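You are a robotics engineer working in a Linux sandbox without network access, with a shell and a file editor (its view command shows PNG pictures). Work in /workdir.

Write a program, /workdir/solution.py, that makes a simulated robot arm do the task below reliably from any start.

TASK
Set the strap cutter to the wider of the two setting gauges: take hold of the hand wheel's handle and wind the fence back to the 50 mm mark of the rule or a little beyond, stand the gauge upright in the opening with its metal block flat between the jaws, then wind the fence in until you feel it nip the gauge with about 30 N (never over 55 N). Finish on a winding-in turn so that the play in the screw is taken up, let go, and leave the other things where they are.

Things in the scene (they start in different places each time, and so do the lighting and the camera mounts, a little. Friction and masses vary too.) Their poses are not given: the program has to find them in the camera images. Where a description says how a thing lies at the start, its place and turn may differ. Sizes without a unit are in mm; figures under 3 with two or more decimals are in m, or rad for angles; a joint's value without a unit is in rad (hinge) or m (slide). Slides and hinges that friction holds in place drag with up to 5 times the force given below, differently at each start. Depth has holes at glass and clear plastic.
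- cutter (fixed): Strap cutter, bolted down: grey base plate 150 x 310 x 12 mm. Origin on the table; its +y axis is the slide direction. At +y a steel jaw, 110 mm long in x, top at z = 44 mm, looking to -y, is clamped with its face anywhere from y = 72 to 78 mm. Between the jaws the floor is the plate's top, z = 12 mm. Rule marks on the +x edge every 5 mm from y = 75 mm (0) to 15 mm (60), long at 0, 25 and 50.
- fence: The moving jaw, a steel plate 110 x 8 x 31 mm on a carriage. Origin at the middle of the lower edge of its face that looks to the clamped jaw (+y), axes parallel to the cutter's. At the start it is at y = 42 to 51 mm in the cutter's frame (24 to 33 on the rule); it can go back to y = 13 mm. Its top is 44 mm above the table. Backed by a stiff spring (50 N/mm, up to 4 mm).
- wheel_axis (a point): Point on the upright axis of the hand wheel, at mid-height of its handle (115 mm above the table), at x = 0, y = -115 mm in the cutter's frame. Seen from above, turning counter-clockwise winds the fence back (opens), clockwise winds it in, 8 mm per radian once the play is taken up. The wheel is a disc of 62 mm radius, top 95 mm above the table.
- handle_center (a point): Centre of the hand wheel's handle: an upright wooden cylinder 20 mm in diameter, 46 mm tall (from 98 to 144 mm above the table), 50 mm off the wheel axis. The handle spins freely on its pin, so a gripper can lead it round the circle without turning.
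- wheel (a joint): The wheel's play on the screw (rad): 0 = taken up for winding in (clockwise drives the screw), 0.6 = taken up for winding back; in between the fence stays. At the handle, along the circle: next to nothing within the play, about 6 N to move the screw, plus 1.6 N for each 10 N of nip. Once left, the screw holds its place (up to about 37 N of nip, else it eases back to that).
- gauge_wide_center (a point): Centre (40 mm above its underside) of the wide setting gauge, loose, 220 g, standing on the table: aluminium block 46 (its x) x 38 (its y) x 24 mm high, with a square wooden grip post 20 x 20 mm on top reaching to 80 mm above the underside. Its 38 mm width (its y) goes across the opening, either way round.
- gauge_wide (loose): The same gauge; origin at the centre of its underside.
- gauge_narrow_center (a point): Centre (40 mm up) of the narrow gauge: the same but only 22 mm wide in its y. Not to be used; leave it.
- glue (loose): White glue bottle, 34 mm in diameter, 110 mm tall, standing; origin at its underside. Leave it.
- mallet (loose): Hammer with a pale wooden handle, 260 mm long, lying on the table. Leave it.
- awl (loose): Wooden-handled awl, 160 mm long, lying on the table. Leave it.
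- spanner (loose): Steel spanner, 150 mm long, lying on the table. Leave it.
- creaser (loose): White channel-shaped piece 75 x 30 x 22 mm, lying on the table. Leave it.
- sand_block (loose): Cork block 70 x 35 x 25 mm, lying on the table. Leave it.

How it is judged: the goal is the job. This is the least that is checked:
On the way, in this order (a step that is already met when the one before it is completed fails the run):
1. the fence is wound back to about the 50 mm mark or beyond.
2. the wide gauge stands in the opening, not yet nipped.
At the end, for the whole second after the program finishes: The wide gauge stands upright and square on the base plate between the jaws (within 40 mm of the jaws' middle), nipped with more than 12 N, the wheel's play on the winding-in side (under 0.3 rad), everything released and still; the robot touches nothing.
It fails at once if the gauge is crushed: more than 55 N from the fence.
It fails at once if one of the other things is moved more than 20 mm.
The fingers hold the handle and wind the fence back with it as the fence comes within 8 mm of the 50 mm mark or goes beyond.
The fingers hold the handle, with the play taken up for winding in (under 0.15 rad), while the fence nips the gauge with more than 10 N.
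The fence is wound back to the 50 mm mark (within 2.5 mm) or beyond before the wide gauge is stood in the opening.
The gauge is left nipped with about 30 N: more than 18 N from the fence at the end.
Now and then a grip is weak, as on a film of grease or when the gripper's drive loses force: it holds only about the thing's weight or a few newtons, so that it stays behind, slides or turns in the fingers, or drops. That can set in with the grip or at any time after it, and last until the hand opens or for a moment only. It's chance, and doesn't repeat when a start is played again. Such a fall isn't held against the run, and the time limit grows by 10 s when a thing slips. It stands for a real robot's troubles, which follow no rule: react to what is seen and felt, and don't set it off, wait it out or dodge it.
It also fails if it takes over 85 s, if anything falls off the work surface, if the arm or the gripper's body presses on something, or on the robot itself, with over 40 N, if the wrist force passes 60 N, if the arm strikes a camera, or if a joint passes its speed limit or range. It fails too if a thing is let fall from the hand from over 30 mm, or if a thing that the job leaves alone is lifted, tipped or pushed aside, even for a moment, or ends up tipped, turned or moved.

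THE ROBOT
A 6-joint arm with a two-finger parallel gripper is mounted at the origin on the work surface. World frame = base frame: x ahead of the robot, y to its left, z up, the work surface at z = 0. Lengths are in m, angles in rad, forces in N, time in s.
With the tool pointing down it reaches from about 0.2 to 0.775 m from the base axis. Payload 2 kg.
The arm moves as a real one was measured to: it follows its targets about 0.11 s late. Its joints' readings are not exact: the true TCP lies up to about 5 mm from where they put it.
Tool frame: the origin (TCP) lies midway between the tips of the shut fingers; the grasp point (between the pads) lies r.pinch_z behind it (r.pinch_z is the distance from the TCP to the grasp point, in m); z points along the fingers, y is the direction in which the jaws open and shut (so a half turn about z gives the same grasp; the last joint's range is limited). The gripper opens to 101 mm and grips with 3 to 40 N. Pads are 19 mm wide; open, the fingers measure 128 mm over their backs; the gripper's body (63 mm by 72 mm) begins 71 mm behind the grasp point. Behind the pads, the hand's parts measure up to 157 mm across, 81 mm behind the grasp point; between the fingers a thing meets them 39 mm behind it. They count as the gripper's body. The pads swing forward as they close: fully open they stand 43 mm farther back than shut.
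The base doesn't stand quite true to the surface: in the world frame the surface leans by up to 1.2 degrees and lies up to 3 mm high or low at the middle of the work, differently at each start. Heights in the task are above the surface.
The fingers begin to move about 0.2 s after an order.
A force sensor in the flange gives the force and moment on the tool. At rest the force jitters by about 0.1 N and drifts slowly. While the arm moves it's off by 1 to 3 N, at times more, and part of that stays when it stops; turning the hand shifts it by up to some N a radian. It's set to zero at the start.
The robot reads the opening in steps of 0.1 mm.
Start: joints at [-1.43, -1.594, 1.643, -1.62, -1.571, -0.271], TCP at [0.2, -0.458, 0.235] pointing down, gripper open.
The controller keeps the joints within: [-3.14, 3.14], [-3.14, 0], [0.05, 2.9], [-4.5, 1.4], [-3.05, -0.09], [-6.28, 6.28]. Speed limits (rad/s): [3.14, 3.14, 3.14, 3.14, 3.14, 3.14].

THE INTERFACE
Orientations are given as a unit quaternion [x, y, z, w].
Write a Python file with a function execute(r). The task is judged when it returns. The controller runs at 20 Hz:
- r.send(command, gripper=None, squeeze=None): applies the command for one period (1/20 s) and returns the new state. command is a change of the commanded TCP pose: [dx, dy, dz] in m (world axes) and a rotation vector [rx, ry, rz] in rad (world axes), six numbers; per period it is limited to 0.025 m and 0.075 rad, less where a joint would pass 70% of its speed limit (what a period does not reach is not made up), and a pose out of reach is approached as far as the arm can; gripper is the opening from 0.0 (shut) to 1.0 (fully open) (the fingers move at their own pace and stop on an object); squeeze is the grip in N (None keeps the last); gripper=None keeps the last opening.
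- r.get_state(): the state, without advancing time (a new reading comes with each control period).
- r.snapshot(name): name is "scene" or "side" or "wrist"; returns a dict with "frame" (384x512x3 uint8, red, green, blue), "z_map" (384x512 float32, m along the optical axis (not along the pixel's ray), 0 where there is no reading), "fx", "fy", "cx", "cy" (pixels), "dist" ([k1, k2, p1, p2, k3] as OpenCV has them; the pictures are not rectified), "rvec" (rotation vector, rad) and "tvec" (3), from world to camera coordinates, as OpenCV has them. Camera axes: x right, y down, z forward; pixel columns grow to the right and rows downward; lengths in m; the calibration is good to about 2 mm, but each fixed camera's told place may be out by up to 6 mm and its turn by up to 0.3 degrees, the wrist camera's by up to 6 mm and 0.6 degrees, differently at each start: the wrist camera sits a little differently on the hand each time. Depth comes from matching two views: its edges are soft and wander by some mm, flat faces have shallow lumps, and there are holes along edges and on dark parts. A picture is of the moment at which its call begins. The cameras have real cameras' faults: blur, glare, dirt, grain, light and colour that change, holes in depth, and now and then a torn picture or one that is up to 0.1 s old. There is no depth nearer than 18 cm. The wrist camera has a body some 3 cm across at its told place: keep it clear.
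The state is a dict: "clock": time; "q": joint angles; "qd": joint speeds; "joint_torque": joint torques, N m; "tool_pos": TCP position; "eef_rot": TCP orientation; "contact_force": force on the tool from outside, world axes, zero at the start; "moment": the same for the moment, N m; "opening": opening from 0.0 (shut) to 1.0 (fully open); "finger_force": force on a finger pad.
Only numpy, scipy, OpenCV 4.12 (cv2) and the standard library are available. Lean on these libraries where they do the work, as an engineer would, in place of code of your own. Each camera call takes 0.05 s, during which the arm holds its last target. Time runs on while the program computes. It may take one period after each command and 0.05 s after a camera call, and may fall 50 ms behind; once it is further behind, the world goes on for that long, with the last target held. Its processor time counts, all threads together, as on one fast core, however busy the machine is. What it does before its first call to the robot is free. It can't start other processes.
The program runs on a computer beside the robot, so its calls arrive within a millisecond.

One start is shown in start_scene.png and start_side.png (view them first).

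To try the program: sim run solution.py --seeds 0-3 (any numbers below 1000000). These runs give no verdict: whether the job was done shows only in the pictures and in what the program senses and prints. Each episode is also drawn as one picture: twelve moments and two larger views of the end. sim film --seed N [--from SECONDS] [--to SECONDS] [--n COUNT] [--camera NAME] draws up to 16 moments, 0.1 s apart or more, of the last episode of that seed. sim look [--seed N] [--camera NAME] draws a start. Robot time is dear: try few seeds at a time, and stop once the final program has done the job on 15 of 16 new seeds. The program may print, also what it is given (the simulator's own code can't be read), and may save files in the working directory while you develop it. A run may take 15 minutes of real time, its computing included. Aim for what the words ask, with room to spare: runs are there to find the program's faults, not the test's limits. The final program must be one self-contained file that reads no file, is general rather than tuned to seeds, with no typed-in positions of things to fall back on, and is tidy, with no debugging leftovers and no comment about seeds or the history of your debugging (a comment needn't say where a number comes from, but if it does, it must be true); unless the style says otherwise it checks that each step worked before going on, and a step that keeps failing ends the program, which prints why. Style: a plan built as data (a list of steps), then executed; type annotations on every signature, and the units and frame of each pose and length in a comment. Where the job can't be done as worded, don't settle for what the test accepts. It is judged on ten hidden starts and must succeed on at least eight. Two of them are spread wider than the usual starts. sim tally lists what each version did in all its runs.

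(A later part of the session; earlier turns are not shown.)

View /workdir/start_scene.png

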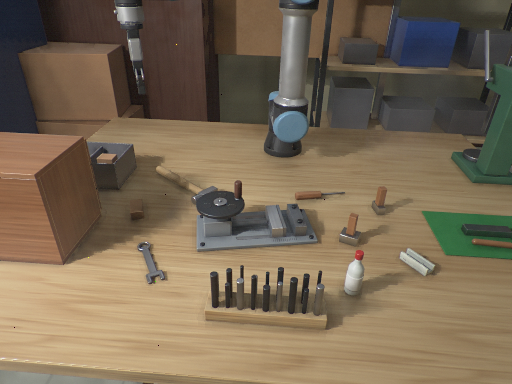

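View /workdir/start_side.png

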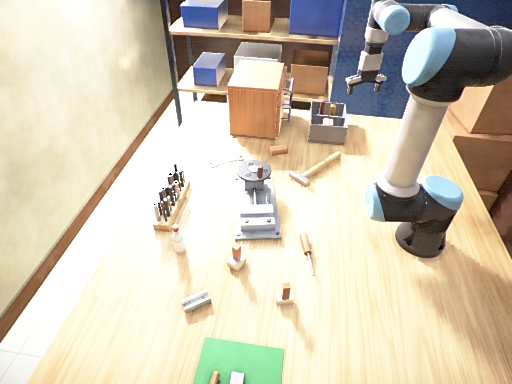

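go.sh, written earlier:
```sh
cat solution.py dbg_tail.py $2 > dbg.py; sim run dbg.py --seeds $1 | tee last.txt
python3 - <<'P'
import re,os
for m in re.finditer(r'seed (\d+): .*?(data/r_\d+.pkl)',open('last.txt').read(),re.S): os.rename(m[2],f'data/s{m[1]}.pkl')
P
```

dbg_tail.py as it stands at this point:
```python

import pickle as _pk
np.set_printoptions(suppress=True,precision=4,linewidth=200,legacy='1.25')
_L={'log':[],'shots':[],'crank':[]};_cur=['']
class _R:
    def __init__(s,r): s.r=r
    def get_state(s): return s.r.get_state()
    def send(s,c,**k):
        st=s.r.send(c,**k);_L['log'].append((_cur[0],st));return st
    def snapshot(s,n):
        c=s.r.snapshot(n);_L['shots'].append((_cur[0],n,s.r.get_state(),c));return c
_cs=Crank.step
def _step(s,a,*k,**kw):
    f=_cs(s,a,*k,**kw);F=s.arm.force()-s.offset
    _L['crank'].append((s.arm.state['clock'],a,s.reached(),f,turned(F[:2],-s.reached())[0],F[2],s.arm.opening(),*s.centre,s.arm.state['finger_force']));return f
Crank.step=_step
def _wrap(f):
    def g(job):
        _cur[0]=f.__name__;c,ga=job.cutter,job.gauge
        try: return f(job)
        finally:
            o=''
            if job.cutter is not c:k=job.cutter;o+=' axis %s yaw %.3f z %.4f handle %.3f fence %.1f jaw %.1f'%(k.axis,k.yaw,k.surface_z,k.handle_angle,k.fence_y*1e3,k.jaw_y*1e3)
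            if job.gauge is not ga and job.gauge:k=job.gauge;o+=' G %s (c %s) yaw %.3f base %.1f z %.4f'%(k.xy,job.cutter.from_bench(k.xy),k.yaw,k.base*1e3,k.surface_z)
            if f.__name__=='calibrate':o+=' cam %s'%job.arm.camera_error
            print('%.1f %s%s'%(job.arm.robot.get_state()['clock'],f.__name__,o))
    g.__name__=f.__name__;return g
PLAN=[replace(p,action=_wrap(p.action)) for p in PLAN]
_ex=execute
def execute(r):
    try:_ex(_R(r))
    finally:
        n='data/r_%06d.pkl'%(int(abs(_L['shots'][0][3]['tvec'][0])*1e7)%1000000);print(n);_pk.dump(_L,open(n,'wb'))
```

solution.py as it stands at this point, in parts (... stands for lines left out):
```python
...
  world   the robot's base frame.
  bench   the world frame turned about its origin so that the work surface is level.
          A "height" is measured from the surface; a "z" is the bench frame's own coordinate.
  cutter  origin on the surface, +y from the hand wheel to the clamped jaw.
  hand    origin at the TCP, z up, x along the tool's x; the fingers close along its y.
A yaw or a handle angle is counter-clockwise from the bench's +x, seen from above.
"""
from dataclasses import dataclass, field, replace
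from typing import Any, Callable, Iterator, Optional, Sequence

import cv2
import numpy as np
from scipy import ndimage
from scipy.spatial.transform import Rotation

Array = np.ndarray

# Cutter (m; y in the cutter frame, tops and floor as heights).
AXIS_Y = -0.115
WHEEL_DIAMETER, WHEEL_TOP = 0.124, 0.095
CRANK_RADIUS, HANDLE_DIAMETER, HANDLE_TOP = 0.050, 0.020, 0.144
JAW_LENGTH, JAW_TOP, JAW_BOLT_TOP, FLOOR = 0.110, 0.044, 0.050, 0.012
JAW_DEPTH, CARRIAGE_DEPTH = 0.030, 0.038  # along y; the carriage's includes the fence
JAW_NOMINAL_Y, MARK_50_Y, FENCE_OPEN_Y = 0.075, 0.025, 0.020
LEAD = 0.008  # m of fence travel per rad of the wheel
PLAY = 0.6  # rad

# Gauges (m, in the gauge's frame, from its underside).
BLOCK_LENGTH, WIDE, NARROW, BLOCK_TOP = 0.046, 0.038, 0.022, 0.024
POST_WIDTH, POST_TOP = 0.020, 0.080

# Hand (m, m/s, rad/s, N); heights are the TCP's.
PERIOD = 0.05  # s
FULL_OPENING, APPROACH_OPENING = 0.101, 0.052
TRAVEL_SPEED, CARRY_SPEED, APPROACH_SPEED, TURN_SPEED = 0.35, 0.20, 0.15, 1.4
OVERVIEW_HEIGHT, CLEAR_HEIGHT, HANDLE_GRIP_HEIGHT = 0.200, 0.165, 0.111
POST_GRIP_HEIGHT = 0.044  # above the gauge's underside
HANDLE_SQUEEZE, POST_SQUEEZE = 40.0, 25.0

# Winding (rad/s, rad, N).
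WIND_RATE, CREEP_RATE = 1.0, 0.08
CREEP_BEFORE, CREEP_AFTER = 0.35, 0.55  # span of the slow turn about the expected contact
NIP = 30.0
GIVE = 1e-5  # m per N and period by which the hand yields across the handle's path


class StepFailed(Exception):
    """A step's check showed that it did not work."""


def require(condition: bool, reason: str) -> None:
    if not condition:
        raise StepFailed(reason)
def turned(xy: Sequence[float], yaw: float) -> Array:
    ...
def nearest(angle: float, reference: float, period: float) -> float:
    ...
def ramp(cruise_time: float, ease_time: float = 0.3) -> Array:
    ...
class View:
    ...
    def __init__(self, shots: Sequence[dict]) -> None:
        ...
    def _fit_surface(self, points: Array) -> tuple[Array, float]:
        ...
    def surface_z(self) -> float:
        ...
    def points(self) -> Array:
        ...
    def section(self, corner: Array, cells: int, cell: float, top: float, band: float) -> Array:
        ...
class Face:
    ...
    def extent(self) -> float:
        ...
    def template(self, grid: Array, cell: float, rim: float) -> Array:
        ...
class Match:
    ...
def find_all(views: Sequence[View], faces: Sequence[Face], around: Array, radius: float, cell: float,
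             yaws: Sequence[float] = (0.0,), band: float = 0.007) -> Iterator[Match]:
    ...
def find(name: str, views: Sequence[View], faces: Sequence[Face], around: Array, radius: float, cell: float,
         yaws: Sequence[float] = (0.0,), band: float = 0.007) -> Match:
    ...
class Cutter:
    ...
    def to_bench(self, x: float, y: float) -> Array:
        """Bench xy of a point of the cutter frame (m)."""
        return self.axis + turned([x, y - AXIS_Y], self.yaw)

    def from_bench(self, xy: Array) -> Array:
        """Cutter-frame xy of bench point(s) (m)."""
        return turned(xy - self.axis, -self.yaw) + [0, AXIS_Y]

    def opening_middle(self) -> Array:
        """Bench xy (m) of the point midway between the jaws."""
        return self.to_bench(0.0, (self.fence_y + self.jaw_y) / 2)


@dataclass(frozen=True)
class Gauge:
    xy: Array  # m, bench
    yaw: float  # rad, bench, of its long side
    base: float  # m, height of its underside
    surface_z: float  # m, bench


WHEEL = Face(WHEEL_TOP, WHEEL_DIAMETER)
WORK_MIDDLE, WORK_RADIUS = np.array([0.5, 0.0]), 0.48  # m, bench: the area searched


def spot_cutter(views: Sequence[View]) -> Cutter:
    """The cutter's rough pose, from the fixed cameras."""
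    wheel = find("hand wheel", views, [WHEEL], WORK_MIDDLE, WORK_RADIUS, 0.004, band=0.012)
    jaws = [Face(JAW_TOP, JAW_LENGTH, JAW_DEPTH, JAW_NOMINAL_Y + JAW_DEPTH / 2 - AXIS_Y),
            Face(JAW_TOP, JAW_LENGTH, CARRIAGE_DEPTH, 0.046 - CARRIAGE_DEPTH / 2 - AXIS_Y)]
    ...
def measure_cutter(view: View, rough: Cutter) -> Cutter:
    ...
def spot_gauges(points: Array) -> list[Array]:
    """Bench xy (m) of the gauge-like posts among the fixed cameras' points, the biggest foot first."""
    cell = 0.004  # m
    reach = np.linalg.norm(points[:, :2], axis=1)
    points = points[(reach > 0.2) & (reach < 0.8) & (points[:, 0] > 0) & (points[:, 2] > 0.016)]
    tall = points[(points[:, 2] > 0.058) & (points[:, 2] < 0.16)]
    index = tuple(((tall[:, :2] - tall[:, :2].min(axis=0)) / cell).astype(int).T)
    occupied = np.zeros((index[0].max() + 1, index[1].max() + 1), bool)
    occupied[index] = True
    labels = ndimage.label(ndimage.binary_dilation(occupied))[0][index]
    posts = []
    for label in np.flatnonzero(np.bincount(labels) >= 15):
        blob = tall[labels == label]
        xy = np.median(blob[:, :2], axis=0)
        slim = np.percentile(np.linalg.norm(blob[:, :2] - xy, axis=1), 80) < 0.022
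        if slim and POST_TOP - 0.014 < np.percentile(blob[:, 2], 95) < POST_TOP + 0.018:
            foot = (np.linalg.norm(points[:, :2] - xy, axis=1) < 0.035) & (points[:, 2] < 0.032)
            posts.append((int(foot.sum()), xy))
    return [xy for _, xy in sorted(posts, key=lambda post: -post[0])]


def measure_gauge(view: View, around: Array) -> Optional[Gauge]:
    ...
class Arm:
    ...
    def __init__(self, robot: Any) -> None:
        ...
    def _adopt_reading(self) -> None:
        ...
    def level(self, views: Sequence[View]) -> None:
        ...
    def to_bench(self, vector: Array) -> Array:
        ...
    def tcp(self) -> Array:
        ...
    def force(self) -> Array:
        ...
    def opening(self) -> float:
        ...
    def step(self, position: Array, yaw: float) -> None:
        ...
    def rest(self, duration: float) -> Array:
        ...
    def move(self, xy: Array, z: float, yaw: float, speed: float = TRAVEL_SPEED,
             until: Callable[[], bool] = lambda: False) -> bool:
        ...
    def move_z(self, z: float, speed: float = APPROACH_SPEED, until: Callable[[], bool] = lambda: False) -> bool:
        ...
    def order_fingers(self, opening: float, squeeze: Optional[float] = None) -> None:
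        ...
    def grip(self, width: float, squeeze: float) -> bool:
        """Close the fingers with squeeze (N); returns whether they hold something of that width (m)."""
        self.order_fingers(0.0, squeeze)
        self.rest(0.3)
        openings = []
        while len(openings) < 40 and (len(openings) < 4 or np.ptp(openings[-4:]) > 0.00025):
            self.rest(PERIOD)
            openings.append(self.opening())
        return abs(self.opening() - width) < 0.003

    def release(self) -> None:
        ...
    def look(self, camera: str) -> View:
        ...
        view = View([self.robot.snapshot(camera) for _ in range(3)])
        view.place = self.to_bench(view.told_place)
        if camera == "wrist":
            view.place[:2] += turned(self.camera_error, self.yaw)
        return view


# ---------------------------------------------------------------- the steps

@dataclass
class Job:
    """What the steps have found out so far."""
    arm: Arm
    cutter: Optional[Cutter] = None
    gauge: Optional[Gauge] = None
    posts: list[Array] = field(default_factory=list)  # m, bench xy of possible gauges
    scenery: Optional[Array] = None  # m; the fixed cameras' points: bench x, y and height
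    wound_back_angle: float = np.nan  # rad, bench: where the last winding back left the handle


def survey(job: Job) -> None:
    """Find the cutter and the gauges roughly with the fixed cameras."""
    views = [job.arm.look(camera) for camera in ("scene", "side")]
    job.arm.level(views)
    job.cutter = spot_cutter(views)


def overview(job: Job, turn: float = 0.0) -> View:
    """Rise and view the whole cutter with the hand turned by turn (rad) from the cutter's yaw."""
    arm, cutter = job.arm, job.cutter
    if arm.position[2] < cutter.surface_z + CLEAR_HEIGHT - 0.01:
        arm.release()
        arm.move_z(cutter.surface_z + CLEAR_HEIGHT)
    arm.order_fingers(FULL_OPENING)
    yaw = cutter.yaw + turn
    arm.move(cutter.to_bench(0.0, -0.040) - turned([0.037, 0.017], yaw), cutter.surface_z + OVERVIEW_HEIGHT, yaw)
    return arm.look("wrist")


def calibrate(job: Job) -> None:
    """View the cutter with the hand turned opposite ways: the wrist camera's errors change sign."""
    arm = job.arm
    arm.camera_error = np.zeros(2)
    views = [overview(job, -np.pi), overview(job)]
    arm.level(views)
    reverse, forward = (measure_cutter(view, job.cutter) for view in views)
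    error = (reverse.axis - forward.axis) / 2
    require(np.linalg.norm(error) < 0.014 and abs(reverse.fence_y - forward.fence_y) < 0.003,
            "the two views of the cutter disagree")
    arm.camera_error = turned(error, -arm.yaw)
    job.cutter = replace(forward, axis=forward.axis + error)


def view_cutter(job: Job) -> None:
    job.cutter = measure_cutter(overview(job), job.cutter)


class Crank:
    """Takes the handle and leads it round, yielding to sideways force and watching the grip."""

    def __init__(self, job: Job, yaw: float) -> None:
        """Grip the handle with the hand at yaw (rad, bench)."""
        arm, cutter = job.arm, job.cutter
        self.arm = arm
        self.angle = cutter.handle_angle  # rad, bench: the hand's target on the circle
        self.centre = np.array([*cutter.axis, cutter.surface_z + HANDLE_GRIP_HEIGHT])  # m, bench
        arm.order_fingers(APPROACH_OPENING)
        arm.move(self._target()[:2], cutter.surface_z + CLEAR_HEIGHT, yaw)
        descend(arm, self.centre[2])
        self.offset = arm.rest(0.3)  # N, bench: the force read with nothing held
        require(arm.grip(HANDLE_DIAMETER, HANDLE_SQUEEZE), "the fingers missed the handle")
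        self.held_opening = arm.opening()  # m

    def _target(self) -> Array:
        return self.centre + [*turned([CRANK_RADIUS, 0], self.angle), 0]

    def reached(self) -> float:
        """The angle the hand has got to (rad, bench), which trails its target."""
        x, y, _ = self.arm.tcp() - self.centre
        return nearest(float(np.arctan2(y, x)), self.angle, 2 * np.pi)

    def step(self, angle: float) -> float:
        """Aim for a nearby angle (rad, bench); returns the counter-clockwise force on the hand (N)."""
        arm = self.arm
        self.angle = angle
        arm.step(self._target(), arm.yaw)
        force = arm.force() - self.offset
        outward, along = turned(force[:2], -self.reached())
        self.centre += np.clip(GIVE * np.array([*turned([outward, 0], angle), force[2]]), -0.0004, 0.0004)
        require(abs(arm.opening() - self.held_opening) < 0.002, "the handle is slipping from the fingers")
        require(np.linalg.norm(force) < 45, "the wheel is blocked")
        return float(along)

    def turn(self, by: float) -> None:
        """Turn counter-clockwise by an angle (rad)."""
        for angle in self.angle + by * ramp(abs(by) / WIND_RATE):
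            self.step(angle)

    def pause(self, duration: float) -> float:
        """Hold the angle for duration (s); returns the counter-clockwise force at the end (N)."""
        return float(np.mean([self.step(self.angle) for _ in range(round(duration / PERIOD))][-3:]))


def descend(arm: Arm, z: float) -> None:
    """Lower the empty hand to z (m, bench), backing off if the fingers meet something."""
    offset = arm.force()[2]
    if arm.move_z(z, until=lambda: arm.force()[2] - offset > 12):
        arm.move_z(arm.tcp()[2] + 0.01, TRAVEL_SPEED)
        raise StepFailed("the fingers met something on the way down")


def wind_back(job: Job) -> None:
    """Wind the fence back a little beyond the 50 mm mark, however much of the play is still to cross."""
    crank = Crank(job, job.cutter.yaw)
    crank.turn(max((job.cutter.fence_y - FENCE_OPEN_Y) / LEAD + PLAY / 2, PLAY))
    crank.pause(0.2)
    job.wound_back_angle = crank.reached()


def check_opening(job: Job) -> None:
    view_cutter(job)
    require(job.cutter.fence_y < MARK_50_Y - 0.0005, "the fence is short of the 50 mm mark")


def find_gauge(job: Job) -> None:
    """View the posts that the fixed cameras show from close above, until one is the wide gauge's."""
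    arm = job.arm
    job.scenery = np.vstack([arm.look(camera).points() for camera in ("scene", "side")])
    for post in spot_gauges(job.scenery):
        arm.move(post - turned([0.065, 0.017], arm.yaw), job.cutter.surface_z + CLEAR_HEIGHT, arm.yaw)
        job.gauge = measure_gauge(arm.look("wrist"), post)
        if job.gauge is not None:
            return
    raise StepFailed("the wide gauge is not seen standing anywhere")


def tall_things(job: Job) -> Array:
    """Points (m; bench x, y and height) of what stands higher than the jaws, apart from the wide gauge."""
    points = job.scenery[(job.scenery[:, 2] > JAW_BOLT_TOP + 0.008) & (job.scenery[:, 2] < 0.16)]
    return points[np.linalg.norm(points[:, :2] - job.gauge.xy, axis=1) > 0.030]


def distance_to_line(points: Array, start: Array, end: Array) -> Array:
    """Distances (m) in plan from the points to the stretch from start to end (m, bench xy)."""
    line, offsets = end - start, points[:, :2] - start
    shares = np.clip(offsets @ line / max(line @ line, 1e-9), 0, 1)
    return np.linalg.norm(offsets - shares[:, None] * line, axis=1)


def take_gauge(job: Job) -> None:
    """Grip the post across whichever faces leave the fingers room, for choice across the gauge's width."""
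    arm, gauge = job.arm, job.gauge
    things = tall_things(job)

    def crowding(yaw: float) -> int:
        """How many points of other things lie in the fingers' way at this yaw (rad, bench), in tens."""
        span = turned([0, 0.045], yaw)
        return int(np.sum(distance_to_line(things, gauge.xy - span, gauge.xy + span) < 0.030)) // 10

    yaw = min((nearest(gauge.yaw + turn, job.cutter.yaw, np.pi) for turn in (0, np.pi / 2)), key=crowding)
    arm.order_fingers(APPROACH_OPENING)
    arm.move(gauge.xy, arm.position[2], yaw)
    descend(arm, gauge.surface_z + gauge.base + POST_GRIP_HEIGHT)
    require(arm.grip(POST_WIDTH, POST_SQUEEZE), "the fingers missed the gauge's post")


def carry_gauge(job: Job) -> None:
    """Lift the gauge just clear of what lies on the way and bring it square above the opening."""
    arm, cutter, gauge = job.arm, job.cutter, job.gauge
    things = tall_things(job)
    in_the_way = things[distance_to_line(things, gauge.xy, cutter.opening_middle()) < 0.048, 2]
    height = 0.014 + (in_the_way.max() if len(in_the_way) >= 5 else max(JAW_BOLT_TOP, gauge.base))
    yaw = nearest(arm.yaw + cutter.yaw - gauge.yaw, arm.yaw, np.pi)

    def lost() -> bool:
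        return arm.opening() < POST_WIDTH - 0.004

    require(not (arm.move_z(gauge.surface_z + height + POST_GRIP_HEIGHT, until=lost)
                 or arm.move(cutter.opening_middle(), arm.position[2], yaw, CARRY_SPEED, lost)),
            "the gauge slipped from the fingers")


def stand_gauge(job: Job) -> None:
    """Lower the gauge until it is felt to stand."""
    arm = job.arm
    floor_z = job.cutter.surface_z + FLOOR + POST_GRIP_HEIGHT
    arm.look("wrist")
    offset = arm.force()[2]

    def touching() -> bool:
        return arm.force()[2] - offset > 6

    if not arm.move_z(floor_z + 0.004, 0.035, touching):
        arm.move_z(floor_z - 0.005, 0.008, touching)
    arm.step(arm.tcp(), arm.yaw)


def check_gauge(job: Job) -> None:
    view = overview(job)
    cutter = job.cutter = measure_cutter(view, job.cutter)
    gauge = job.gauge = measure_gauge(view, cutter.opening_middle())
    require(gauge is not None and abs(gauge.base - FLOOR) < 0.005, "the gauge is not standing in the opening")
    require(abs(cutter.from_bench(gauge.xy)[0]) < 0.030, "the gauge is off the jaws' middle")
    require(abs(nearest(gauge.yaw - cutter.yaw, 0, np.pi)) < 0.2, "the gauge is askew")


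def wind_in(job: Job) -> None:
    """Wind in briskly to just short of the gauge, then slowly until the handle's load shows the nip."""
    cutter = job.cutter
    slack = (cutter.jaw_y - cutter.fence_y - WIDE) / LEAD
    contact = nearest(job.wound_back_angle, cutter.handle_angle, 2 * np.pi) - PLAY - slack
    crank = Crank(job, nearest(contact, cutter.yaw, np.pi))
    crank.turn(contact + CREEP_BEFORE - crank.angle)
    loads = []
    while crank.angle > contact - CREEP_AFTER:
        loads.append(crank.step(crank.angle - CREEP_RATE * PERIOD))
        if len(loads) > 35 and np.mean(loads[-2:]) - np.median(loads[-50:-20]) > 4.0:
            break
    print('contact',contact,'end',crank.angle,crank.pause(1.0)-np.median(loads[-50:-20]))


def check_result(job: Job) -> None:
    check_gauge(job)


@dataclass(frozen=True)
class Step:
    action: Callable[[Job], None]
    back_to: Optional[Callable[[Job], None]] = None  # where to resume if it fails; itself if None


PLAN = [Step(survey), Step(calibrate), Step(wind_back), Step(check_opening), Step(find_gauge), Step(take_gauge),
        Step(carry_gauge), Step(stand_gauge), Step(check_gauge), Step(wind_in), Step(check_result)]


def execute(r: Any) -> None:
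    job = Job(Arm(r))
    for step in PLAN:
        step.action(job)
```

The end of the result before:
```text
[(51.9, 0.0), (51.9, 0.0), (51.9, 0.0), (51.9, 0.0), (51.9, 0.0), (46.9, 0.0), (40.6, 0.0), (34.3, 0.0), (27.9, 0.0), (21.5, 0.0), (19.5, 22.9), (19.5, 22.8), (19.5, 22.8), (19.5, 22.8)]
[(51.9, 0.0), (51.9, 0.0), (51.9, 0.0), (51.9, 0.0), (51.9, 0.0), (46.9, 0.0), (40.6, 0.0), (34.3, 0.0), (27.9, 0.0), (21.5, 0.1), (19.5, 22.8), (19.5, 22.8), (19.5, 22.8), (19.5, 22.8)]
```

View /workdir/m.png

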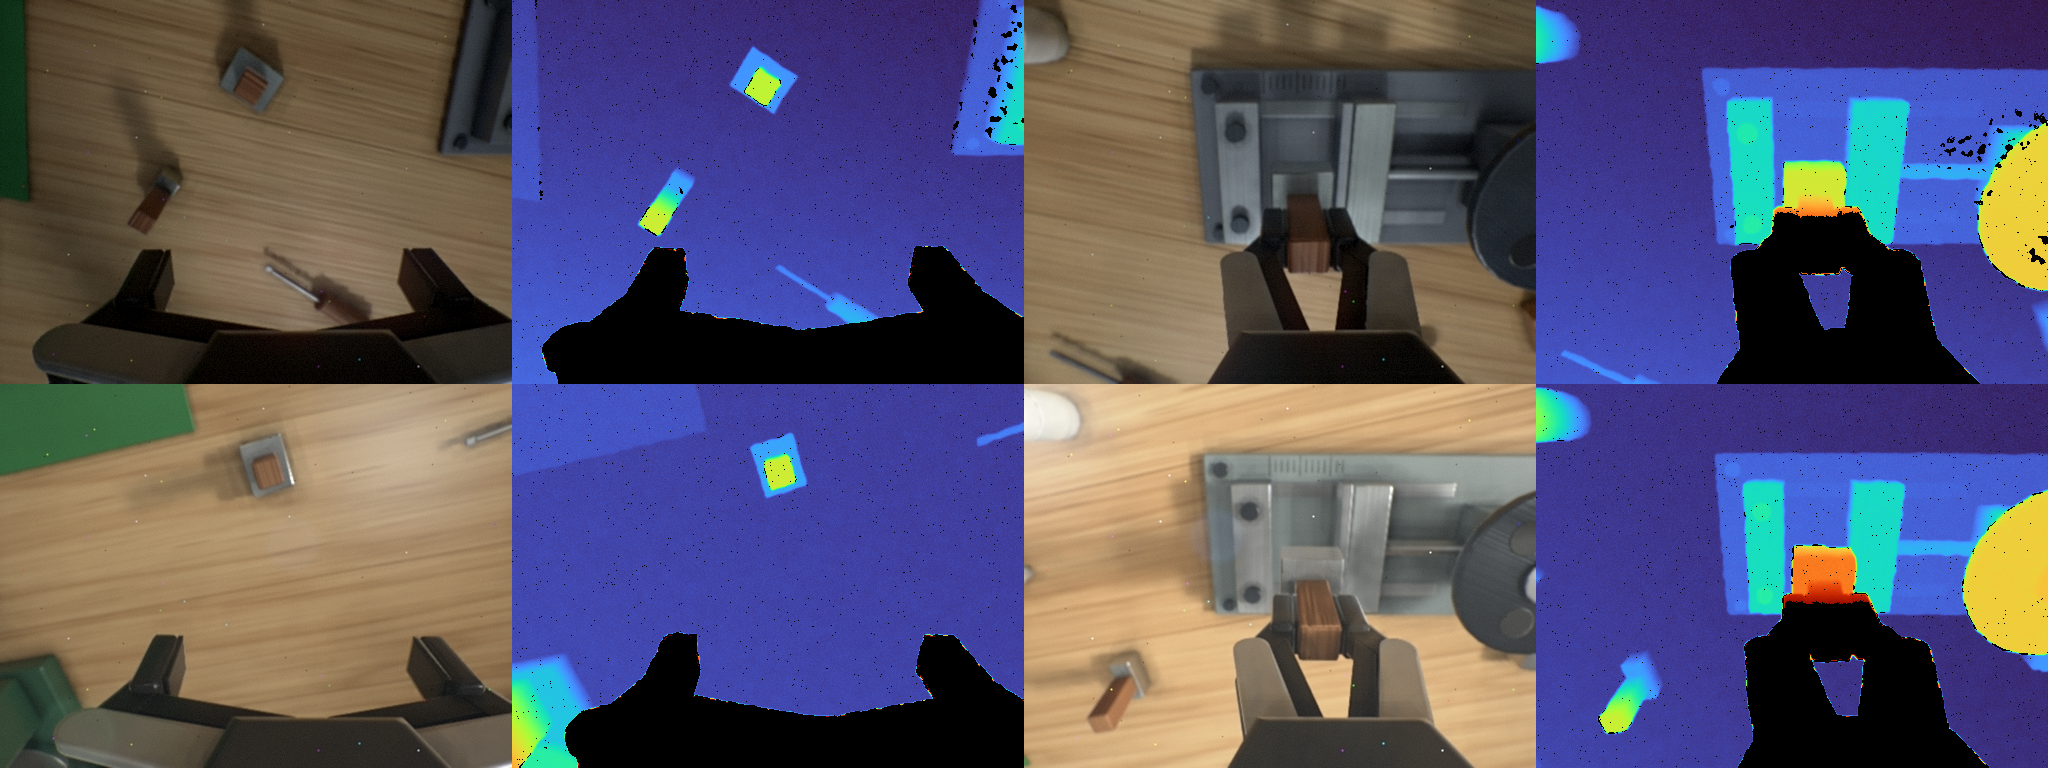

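```bash
cd /workdir; python3 - <<'E'
s=open('solution.py').read()
s=s[:s.index('# ---------------------------------------------------------------- the steps')]
a=s.index('# Winding (rad/s');b=s.index('class StepFailed')
s=s[:a]+'''# Winding.
WIND_RATE, CREEP_RATE = 1.0, 0.08  # rad/s
WIND_ACCELERATION = 4.0  # rad/s^2
CREEP_BEFORE, CREEP_AFTER = 0.35, 0.55  # rad: span of the slow turn about the expected contact
SCREW_LOAD = 4.0  # N at the handle: more than the play takes, less than the screw does
NIP_LOAD = 30.0 * LEAD / CRANK_RADIUS  # N at the handle, on top of the drag, for a nip of 30 N
NIP_STIFFNESS = 50e3 * LEAD ** 2 / CRANK_RADIUS  # N at the handle per rad, from the fence's spring
GIVE = 1e-5  # m per N and period by which the hand yields across the handle's path


'''+s[b:]
s=s.replace("JAW_LENGTH, JAW_TOP, JAW_BOLT_TOP, FLOOR = 0.110, 0.044, 0.050, 0.012","JAW_LENGTH, JAW_TOP, FLOOR = 0.110, 0.044, 0.012")
s=s.replace("HANDLE_SQUEEZE, POST","CARRY_HEIGHT = 0.074  # of the gauge's underside\nHANDLE_SQUEEZE, POST",1)
s=s.replace('''returns whether they hold something of that width (m)."""''','''returns whether they firmly hold something of that width (m)."""''')
s=s.replace("return abs(self.opening() - width) < 0.003",'return abs(self.opening() - width) < 0.004 and self.state["finger_force"] > squeeze / 2')
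s+='''# ---------------------------------------------------------------- the steps

@dataclass
class Job:
    """What the steps have found out so far."""
    arm: Arm
    cutter: Optional[Cutter] = None
    gauge: Optional[Gauge] = None
    last_held_at: Optional[Array] = None  # m, bench xy: where the gauge last left the hand
    tall_things: Optional[Array] = None  # m; points higher than the jaws: bench x, y and height
    nip_angle: float = np.nan  # rad, bench: where the winding in left the handle
    failures: Counter = field(default_factory=Counter)  # by step

    def sidestep(self) -> Array:
        """A shift of the viewpoint (m, bench xy) that is new after each failure, to get round glare."""
        count = sum(self.failures.values())
        return turned([0.012 if count else 0.0, 0.0], 2.4 * count)


def survey(job: Job) -> None:
    """Find the cutter roughly with the fixed cameras."""
    views = [job.arm.look(camera) for camera in ("scene", "side")]
    job.arm.level(views)
    job.cutter = spot_cutter(views)


def overview(job: Job, turn: float = 0.0) -> View:
    """View the whole cutter with the hand turned by turn (rad) from the cutter's yaw."""
    arm, cutter = job.arm, job.cutter
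    yaw = cutter.yaw + turn
    arm.order_fingers(FULL_OPENING)
    arm.move(cutter.to_bench(0.0, -0.040) - turned(CUTTER_IN_VIEW, yaw) + job.sidestep(),
             cutter.surface_z + OVERVIEW_HEIGHT, yaw)
    return arm.look("wrist")


def calibrate(job: Job) -> None:
    """View the cutter with the hand turned opposite ways: the wrist camera's errors change sign."""
    arm = job.arm
    views = [overview(job, -np.pi), overview(job)]
    arm.level(views)
    reverse, forward = (measure_cutter(view, job.cutter) for view in views)
    error = (reverse.axis - forward.axis) / 2  # m, bench
    require(np.linalg.norm(error) < 0.014 and abs(reverse.fence_y - forward.fence_y) < 0.003,
            "the two views of the cutter disagree")
    arm.camera_error = turned(error, -arm.yaw)
    job.cutter = replace(forward, axis=forward.axis + error)


def view_cutter(job: Job) -> None:
    job.cutter = measure_cutter(overview(job), job.cutter)


def descend(arm: Arm, z: float) -> None:
    """Lower the empty hand to z (m, bench), backing off if the fingers meet something."""
    offset = arm.rest(0.15)[2]  # N
    if arm.move_z(z, until=lambda: arm.force()[2] - offset > 12):
        arm.step(arm.tcp() + [0, 0, 0.002], arm.yaw)
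        raise StepFailed("the fingers met something on the way down")


def let_go(job: Job) -> None:
    """Open the fingers and rise clear of everything."""
    job.arm.release()
    job.arm.move_z(max(job.arm.position[2], job.cutter.surface_z + CLEAR_HEIGHT))


class Crank:
    """Takes the handle and leads it round, yielding to sideways force and watching the grip."""

    def __init__(self, arm: Arm, cutter: Cutter, yaw: float) -> None:
        """Grip the handle with the hand at yaw (rad, bench)."""
        self.arm = arm
        self.angle = cutter.handle_angle  # rad, bench: the hand's target on the circle
        self.centre = np.array([*cutter.axis, cutter.surface_z + HANDLE_GRIP_HEIGHT])  # m, bench
        arm.order_fingers(APPROACH_OPENING)
        arm.move(self._target()[:2], cutter.surface_z + CLEAR_HEIGHT, yaw)
        descend(arm, self.centre[2])
        self.offset = arm.rest(0.3)  # N, bench: the force read with nothing held
        require(arm.grip(HANDLE_DIAMETER, HANDLE_SQUEEZE), "the fingers have no firm hold of the handle")
        self.held_opening = arm.opening()  # m

    def _target(self) -> Array:
        """The TCP's target (m, bench)."""
        return self.centre + [*turned([CRANK_RADIUS, 0], self.angle), 0]

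    def reached(self) -> float:
        """The angle the hand has got to (rad, bench), which trails its target."""
        x, y, _ = self.arm.tcp() - self.centre
        return nearest(float(np.arctan2(y, x)), self.angle, 2 * np.pi)

    def step(self, angle: float) -> float:
        """Aim for a nearby angle (rad, bench); returns the counter-clockwise force on the hand (N)."""
        arm = self.arm
        self.angle = angle
        arm.step(self._target(), arm.yaw)
        force = arm.force() - self.offset
        outward, along = turned(force[:2], -self.reached())
        self.centre += GIVE * np.array([*turned([outward, 0], angle), force[2]])
        require(abs(arm.opening() - self.held_opening) < 0.0025, "the handle is slipping from the fingers")
        require(np.linalg.norm(force) < 45, "the wheel is blocked")
        return float(along)

    def pause(self, duration: float) -> float:
        """Hold the angle for duration (s); returns the counter-clockwise force at the end (N)."""
        return float(np.mean([self.step(self.angle) for _ in range(round(duration / PERIOD))][-3:]))

    def drive_screw(self, by: float) -> None:
        """Cross the play until the screw is felt, then turn the screw counter-clockwise by an angle (rad)."""
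        sense = np.sign(by)
        start, rate = self.angle, 0.0
        play = PLAY  # rad from the start to the screw; the most it can be until it has been felt
        free_to, loaded_periods = 0.0, 0
        while (left := play + abs(by) - sense * (self.angle - start)) > 1e-4:
            rate = min(WIND_RATE, rate + WIND_ACCELERATION * PERIOD, np.sqrt(2 * WIND_ACCELERATION * left))
            if -sense * self.step(self.angle + sense * min(left, rate * PERIOD)) < SCREW_LOAD:
                free_to, loaded_periods = sense * (self.reached() - start), 0
            else:
                loaded_periods += 1
            if loaded_periods == 5:
                play = min(play, free_to)
        self.pause(0.2)

    def nip(self) -> None:
        """Creep clockwise until the load at rest stands NIP_LOAD above the drag felt just before."""
        stride = CREEP_RATE * PERIOD  # rad
        loads: list[float] = []  # N, one for each stride
        while len(loads) * stride < CREEP_BEFORE + CREEP_AFTER:
            loads.append(self.step(self.angle - stride))
            require(self.arm.state["finger_force"] > HANDLE_SQUEEZE / 2, "the grip on the handle has gone weak")
            drag = np.median(loads[:max(len(loads) - 25, 8)][-40:])  # leaves out the strides of the nip itself
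            if np.mean(loads[-2:]) - drag > NIP_LOAD - 5 * stride * NIP_STIFFNESS:
                loads[-1] = self.pause(0.25)
                if loads[-1] - drag > NIP_LOAD - stride * NIP_STIFFNESS / 2:
                    print(f"nip felt: {(loads[-1] - drag) * CRANK_RADIUS / LEAD:.0f} N")
                    return
        raise StepFailed("no nip was felt")


def wind_back(job: Job) -> None:
    """Wind the fence back a little beyond the 50 mm mark."""
    cutter = job.cutter
    if not cutter.is_open():
        Crank(job.arm, cutter, cutter.yaw).drive_screw((cutter.fence_y - FENCE_OPEN_Y) / LEAD)


def check_opening(job: Job) -> None:
    view_cutter(job)
    require(job.cutter.is_open(), "the fence is short of the 50 mm mark")


def find_gauge(job: Job) -> None:
    """View the places where a gauge may stand from close above, until one shows the wide gauge."""
    arm = job.arm
    points = np.vstack([arm.look(camera).points() for camera in ("scene", "side")])
    places = ([] if job.last_held_at is None else [job.last_held_at]) + spot_gauges(points)  # m, bench xy
    arm.order_fingers(FULL_OPENING)
    for place in places:
        arm.move(place - turned(GAUGE_IN_VIEW, arm.yaw) + job.sidestep(),
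                 job.cutter.surface_z + CLEAR_HEIGHT, arm.yaw)
        job.gauge = measure_gauge(arm.look("wrist"), place)
        if job.gauge is not None:
            others = np.linalg.norm(points[:, :2] - job.gauge.xy, axis=1) > 0.030
            job.tall_things = points[others & (points[:, 2] > 0.060) & (points[:, 2] < 0.150)]
            return
    raise StepFailed("the wide gauge is not seen standing anywhere")


def things_along(job: Job, route: Sequence[Array], margin: float) -> Array:
    """Heights (m) of the points of tall things within margin (m) of a route (m, bench xy)."""
    near = np.zeros(len(job.tall_things), bool)
    for start, end in zip(route, route[1:]):
        line, offsets = end - start, job.tall_things[:, :2] - start
        shares = np.clip(offsets @ line / max(line @ line, 1e-9), 0, 1)
        near |= np.linalg.norm(offsets - shares[:, None] * line, axis=1) < margin
    return job.tall_things[near, 2] if near.sum() > STRAY_POINTS else np.empty(0)


def take_gauge(job: Job) -> None:
    """Grip the post across the gauge's width, or across its length if that leaves the fingers more room."""
    arm, gauge = job.arm, job.gauge

    def crowding(yaw: float) -> int:
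        """How many points of other things lie in the fingers' way at this yaw (rad, bench)."""
        span = turned([0, 0.045], yaw)  # m, bench
        return len(things_along(job, [gauge.xy - span, gauge.xy + span], 0.028))

    yaw = min((nearest(gauge.yaw + turn, job.cutter.yaw, np.pi) for turn in (0, np.pi / 2)), key=crowding)
    arm.order_fingers(APPROACH_OPENING)
    arm.move(gauge.xy, arm.position[2], yaw)
    descend(arm, gauge.surface_z + gauge.base + POST_GRIP_HEIGHT)
    job.last_held_at = gauge.xy
    require(arm.grip(POST_WIDTH, POST_SQUEEZE), "the fingers have no firm hold of the gauge")


def gauge_lost(job: Job) -> bool:
    """Whether the fingers have closed past the post; keeps note of where they last held it."""
    lost = job.arm.opening() < POST_WIDTH - 0.005
    if not lost:
        job.last_held_at = job.arm.tcp()[:2]
    return lost


def carry(job: Job, goal: Array, yaw: float) -> None:
    """Lift the gauge and take it, round tall things or else over them, to goal (m, bench xy) and yaw (rad)."""
    arm = job.arm
    start, start_yaw = arm.position[:2], arm.yaw
    across = turned(goal - start, np.pi / 2)
    corners = [(start + goal) / 2 + share * across for share in (0.1, -0.1, 0.2, -0.2, 0.35, -0.35)]
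    routes = [[start, goal]] + [[start, xy, goal] for xy in corners if 0.3 < np.linalg.norm(xy) < 0.75]
    route = min(routes, key=lambda stops: len(things_along(job, stops, 0.055)))
    height = np.max(things_along(job, route, 0.045) + 0.025, initial=CARRY_HEIGHT)  # m, of the underside
    z = job.cutter.surface_z + height + POST_GRIP_HEIGHT  # m, bench
    for xy, leg_yaw in zip(route, np.linspace(start_yaw, yaw, len(route))):
        require(not arm.move(xy, z, leg_yaw, CARRY_SPEED, lambda: gauge_lost(job)),
                "the gauge slipped from the fingers")


def set_down(job: Job, floor_z: float) -> float:
    """Lower the gauge until it is felt to stand; returns how far above floor_z (m, bench) that came (m)."""
    arm = job.arm
    z = floor_z + POST_GRIP_HEIGHT  # m, bench
    offset = arm.rest(0.25)[2]  # N

    def stop() -> bool:
        return gauge_lost(job) or arm.force()[2] - offset > 6

    felt = arm.move_z(z + 0.004, 0.030, stop) or arm.move_z(z - 0.006, 0.008, stop)
    arm.step(arm.tcp() + [0, 0, 0.0005], arm.yaw)
    require(not gauge_lost(job), "the gauge slipped from the fingers")
    require(felt, "the gauge was not felt to touch down")
    return float(arm.position[2] - z)


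def stand_gauge(job: Job) -> None:
    """Stand the gauge square in the opening; if it lands as high as the jaws, put it back for a new grip."""
    arm, cutter, gauge = job.arm, job.cutter, job.gauge
    grip_yaw = arm.yaw  # rad, bench
    carry(job, cutter.opening_middle(), grip_yaw + nearest(cutter.yaw - gauge.yaw, 0, np.pi))
    if set_down(job, cutter.surface_z + FLOOR) > JAW_TOP - FLOOR - 0.004:
        carry(job, gauge.xy, grip_yaw)
        set_down(job, gauge.surface_z + gauge.base)
        raise StepFailed("the gauge did not go into the opening")


def check_gauge(job: Job) -> None:
    view = overview(job)
    cutter = job.cutter = measure_cutter(view, job.cutter)
    gauge = job.gauge = measure_gauge(view, cutter.opening_middle())
    require(gauge is not None and abs(gauge.base - FLOOR) < 0.005, "the gauge is not standing in the opening")
    require(abs(cutter.from_bench(gauge.xy)[0]) < 0.030, "the gauge is off the jaws' middle")
    require(abs(nearest(gauge.yaw - cutter.yaw, 0, np.pi)) < 0.15, "the gauge is askew")


def wind_in(job: Job) -> None:
    """Wind in briskly to just short of the gauge, then slowly until the handle's load shows the nip."""
    cutter = job.cutter
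    slack = (cutter.jaw_y - cutter.fence_y - WIDE) / LEAD  # rad of the screw to the contact
    run_up = CREEP_BEFORE + 0.45  # rad needed to feel the play's end and the screw's bare drag
    contact = cutter.handle_angle - slack - (PLAY if cutter.is_open() else 0.0)  # rad, bench
    crank = Crank(job.arm, cutter, nearest(contact, cutter.yaw, np.pi))  # a pad pushes squarely at the nip
    if slack < run_up:
        back = max(run_up - slack, 0.45)  # rad
        crank.drive_screw(back)
        slack += back
    crank.drive_screw(CREEP_BEFORE - slack)
    crank.nip()
    job.nip_angle = crank.angle


def check_nip(job: Job) -> None:
    view_cutter(job)
    cutter = job.cutter
    require(abs(cutter.jaw_y - cutter.fence_y - WIDE) < 0.002, "the jaws are not closed flat on the gauge")
    require(nearest(cutter.handle_angle - job.nip_angle, 0, 2 * np.pi) < 0.22, "the wheel has run back into its play")


# ---------------------------------------------------------------- the plan

Action = Callable[[Job], None]


@dataclass(frozen=True)
class Step:
    name: str
    action: Action
    recovery: tuple[Action, ...] = ()  # done after a failure, before the plan resumes
    resume: Optional[str] = None  # the step at which it resumes; this one if None


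PLAN = [
    Step("survey the bench", survey),
    Step("measure the cutter", calibrate),
    Step("wind back", wind_back, (let_go, view_cutter)),
    Step("leave the handle", let_go),
    Step("check the opening", check_opening, (view_cutter,), "wind back"),
    Step("find the gauge", find_gauge, (view_cutter,)),
    Step("take the gauge", take_gauge, (let_go,), "find the gauge"),
    Step("stand the gauge in", stand_gauge, (let_go,), "find the gauge"),
    Step("leave the gauge", let_go),
    Step("check the gauge", check_gauge, (), "find the gauge"),
    Step("wind in", wind_in, (let_go, view_cutter)),
    Step("let go", let_go),
    Step("check the nip", check_nip, (view_cutter,), "wind in"),
]
ATTEMPTS = 4  # for each step


def execute(r: Any) -> None:
    job = Job(Arm(r))
    names = [step.name for step in PLAN]
    index, recovery = 0, ()
    while index < len(PLAN):
        step = PLAN[index]
        try:
            for action in (*recovery, step.action):
                action(job)
            index, recovery = index + 1, ()
        except StepFailed as reason:
            print(f"'{step.name}' failed: {reason}")
            job.failures[step.name] += 1
            if job.failures[step.name] == ATTEMPTS:
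                print(f"giving up after {ATTEMPTS} attempts at '{step.name}'")
                return
            index, recovery = names.index(step.resume or step.name), step.recovery
    print("the cutter is set to the wide gauge")
'''
s=s.replace("from dataclasses","from collections import Counter\nfrom dataclasses",1)
s=s.replace('''    def opening_middle(self)''','''    def is_open(self) -> bool:
        """Whether the fence is clearly back beyond the 50 mm mark."""
        return self.fence_y < MARK_50_Y - 0.001

    def opening_middle(self)''')
s=s.replace('''# Winding.
''','''# Seeing.
CUTTER_IN_VIEW, GAUGE_IN_VIEW = (0.037, 0.017), (0.065, 0.017)  # m, hand xy: where the wrist camera sees each best
WORK_MIDDLE, WORK_RADIUS = np.array([0.5, 0.0]), 0.48  # m, bench: the area searched for the cutter
STRAY_POINTS = 8  # so few depth points are taken for noise

# Winding.
''').replace('''WORK_MIDDLE, WORK_RADIUS = np.array([0.5, 0.0]), 0.48  # m, bench: the area searched
''','')
s=s.replace("(points[:, 0] > 0) & (points[:, 2] > 0.016)]","(points[:, 0] > 0) & (abs(points[:, 1]) < 0.6)\n                    & (points[:, 2] > 0.016)]")
open('solution.py','w').write(s)
t=open('dbg_tail.py').read().replace("action=_wrap(p.action))","action=_wrap(p.action),recovery=tuple(map(_wrap,p.recovery)))").replace("            print('%.1f %s%s'","            if f.__name__ not in('let_go','survey'):print('%.1f %s%s'")
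open('dbg_tail.py','w').write(t)
E
bash go.sh 3-8
```

```text
seed 3: ran (47.38 s, 0.88 s of it while the program computed)
  peaks (forces smoothed over 0.04 s; joint_speed as a share of its limit): {'wrist_N': 10.93, 'joint_speed': 0.6}
  printed:
    6.0 calibrate axis [ 0.604  -0.2455] yaw 0.211 z -0.0083 handle 2.434 fence 45.6 jaw 76.1 cam [-0.0004  0.0006]
    12.2 wind_back
    14.6 check_opening axis [ 0.6045 -0.2455] yaw 0.210 z -0.0084 handle -0.364 fence 20.7 jaw 76.0
    17.7 find_gauge G [0.3034 0.3644] (c [-0.1675  0.5443]) yaw 2.251 base 0.1 z -0.0123
    20.8 take_gauge
    27.8 stand_gauge
    30.6 check_gauge axis [ 0.6045 -0.246 ] yaw 0.213 z -0.0083 handle -0.358 fence 21.1 jaw 76.7 G [ 0.5719 -0.0863] (c [0.0018 0.048 ]) yaw 0.227 base 12.1 z -0.0083
    nip felt: 29 N
    43.8 wind_in
    46.0 check_nip axis [ 0.604  -0.2455] yaw 0.209 z -0.0084 handle 2.966 fence 39.1 jaw 76.4
    the cutter is set to the wide gauge
    data/r_884431.pkl
seed 4: ran (48.52 s, 0.92 s of it while the program computed)
  peaks (forces smoothed over 0.04 s; joint_speed as a share of its limit): {'wrist_N': 11.07, 'joint_speed': 0.65}
  printed:
    6.1 calibrate axis [ 0.5548 -0.2075] yaw -0.191 z 0.0055 handle 2.012 fence 45.3 jaw 76.3 cam [-0.0002 -0.0001]
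    12.3 wind_back
    14.6 check_opening axis [ 0.5553 -0.208 ] yaw -0.189 z 0.0055 handle -0.764 fence 20.9 jaw 77.0
    17.4 find_gauge G [0.3397 0.2921] (c [-0.3057  0.3357]) yaw 1.466 base 0.4 z 0.0026
    20.9 take_gauge
    27.2 stand_gauge
    30.0 check_gauge axis [ 0.5553 -0.208 ] yaw -0.190 z 0.0055 handle -0.764 fence 21.3 jaw 77.1 G [ 0.5867 -0.0473] (c [0.0006 0.0488]) yaw 2.967 base 12.3 z 0.0055
    nip felt: 30 N
    44.9 wind_in
    47.2 check_nip axis [ 0.5548 -0.2075] yaw -0.193 z 0.0055 handle 2.545 fence 39.2 jaw 76.7
    the cutter is set to the wide gauge
    data/r_562941.pkl
seed 5: ran (45.79 s, 0.89 s of it while the program computed)
  peaks (forces smoothed over 0.04 s; joint_speed as a share of its limit): {'wrist_N': 11.26, 'joint_speed': 0.69}
  printed:
    6.2 calibrate axis [ 0.4445 -0.0622] yaw -0.098 z -0.0023 handle 1.501 fence 50.6 jaw 74.4 cam [-0.0032  0.0014]
    13.1 wind_back
    15.4 check_opening axis [ 0.4445 -0.0622] yaw -0.098 z -0.0023 handle -0.621 fence 20.5 jaw 74.5
    17.8 find_gauge G [0.3338 0.3486] (c [-0.1503  0.2831]) yaw 2.775 base 0.4 z -0.0044
    20.3 take_gauge
    26.0 stand_gauge
    28.8 check_gauge axis [ 0.4445 -0.0622] yaw -0.098 z -0.0023 handle -0.621 fence 20.5 jaw 74.5 G [0.4614 0.0994] (c [0.001  0.0476]) yaw 3.054 base 12.3 z -0.0023
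    nip felt: 30 N
    42.2 wind_in
    44.4 check_nip axis [ 0.4445 -0.0622] yaw -0.098 z -0.0023 handle 2.936 fence 37.0 jaw 74.5
    the cutter is set to the wide gauge
    data/r_858933.pkl
seed 6: ran (44.74 s, 0.89 s of it while the program computed)
  peaks (forces smoothed over 0.04 s; joint_speed as a share of its limit): {'wrist_N': 10.73, 'joint_speed': 0.62}
  printed:
    6.3 calibrate axis [ 0.5245 -0.0663] yaw -0.047 z 0.0156 handle 2.710 fence 42.5 jaw 75.9 cam [-0.0001  0.0022]
    12.0 wind_back
    14.3 check_opening axis [ 0.525  -0.0663] yaw -0.045 z 0.0156 handle -0.574 fence 20.5 jaw 76.0
    16.4 find_gauge G [0.5651 0.2734] (c [0.0249 0.2261]) yaw 1.518 base 0.3 z 0.0148
    19.8 take_gauge
    25.3 stand_gauge
    28.1 check_gauge axis [ 0.525  -0.0663] yaw -0.047 z 0.0156 handle -0.574 fence 20.5 jaw 76.0 G [0.5296 0.0963] (c [-0.003   0.0476]) yaw -0.017 base 12.2 z 0.0156
    nip felt: 29 N
    41.1 wind_in
    43.4 check_nip axis [ 0.5245 -0.0658] yaw -0.047 z 0.0156 handle 2.784 fence 38.5 jaw 75.5
    the cutter is set to the wide gauge
    data/r_573579.pkl
seed 7: ran (44.74 s, 0.79 s of it while the program computed)
  peaks (forces smoothed over 0.04 s; joint_speed as a share of its limit): {'wrist_N': 10.96, 'joint_speed': 0.65}
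  printed:
    6.0 calibrate axis [ 0.4263 -0.1765] yaw -0.119 z -0.0025 handle 2.034 fence 49.1 jaw 72.9 cam [ 0.0001 -0.002 ]
    12.4 wind_back
    14.7 check_opening axis [ 0.4263 -0.1765] yaw -0.118 z -0.0024 handle -0.549 fence 20.5 jaw 73.0
    17.2 find_gauge G [0.4421 0.2839] (c [-0.0383  0.3441]) yaw 1.344 base 0.7 z -0.0045
    20.5 take_gauge
    26.3 stand_gauge
    29.1 check_gauge axis [ 0.4263 -0.1765] yaw -0.119 z -0.0024 handle -0.549 fence 20.5 jaw 73.0 G [ 0.4414 -0.0154] (c [-0.004   0.0468]) yaw 3.037 base 12.6 z -0.0024
    nip felt: 30 N
    41.1 wind_in
    43.4 check_nip axis [ 0.4263 -0.1765] yaw -0.118 z -0.0024 handle -3.060 fence 35.5 jaw 73.0
    the cutter is set to the wide gauge
    data/r_808463.pkl
seed 8: ran (44.03 s, 0.78 s of it while the program computed)
  peaks (forces smoothed over 0.04 s; joint_speed as a share of its limit): {'wrist_N': 11.3, 'joint_speed': 0.59}
  printed:
    6.2 calibrate axis [ 0.5393 -0.0678] yaw 0.153 z 0.0066 handle 2.637 fence 43.1 jaw 73.9 cam [ 0.0019 -0.0026]
    12.1 wind_back
    14.4 check_opening axis [ 0.5393 -0.0678] yaw 0.151 z 0.0066 handle -0.427 fence 21.0 jaw 73.9
    16.4 find_gauge G [0.5251 0.2354] (c [0.0317 0.1869]) yaw 0.419 base 0.2 z 0.0057
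    18.9 take_gauge
    24.0 stand_gauge
    26.8 check_gauge axis [ 0.5393 -0.0678] yaw 0.152 z 0.0066 handle -0.427 fence 20.9 jaw 74.0 G [0.5136 0.0923] (c [-0.0011  0.0471]) yaw 0.157 base 12.1 z 0.0066
    nip felt: 31 N
    40.5 wind_in
    42.7 check_nip axis [ 0.5393 -0.0673] yaw 0.150 z 0.0067 handle -3.121 fence 36.6 jaw 73.9
    the cutter is set to the wide gauge
    data/r_915550.pkl
seed 3 drawn, picture: /workdir/pics/film_14_3.png
seed 4 drawn, picture: /workdir/pics/film_14_4.png
seed 5 drawn, picture: /workdir/pics/film_14_5.png
seed 6 drawn, picture: /workdir/pics/film_14_6.png
seed 7 drawn, picture: /workdir/pics/film_14_7.png
seed 8 drawn, picture: /workdir/pics/film_14_8.png
6 run
```

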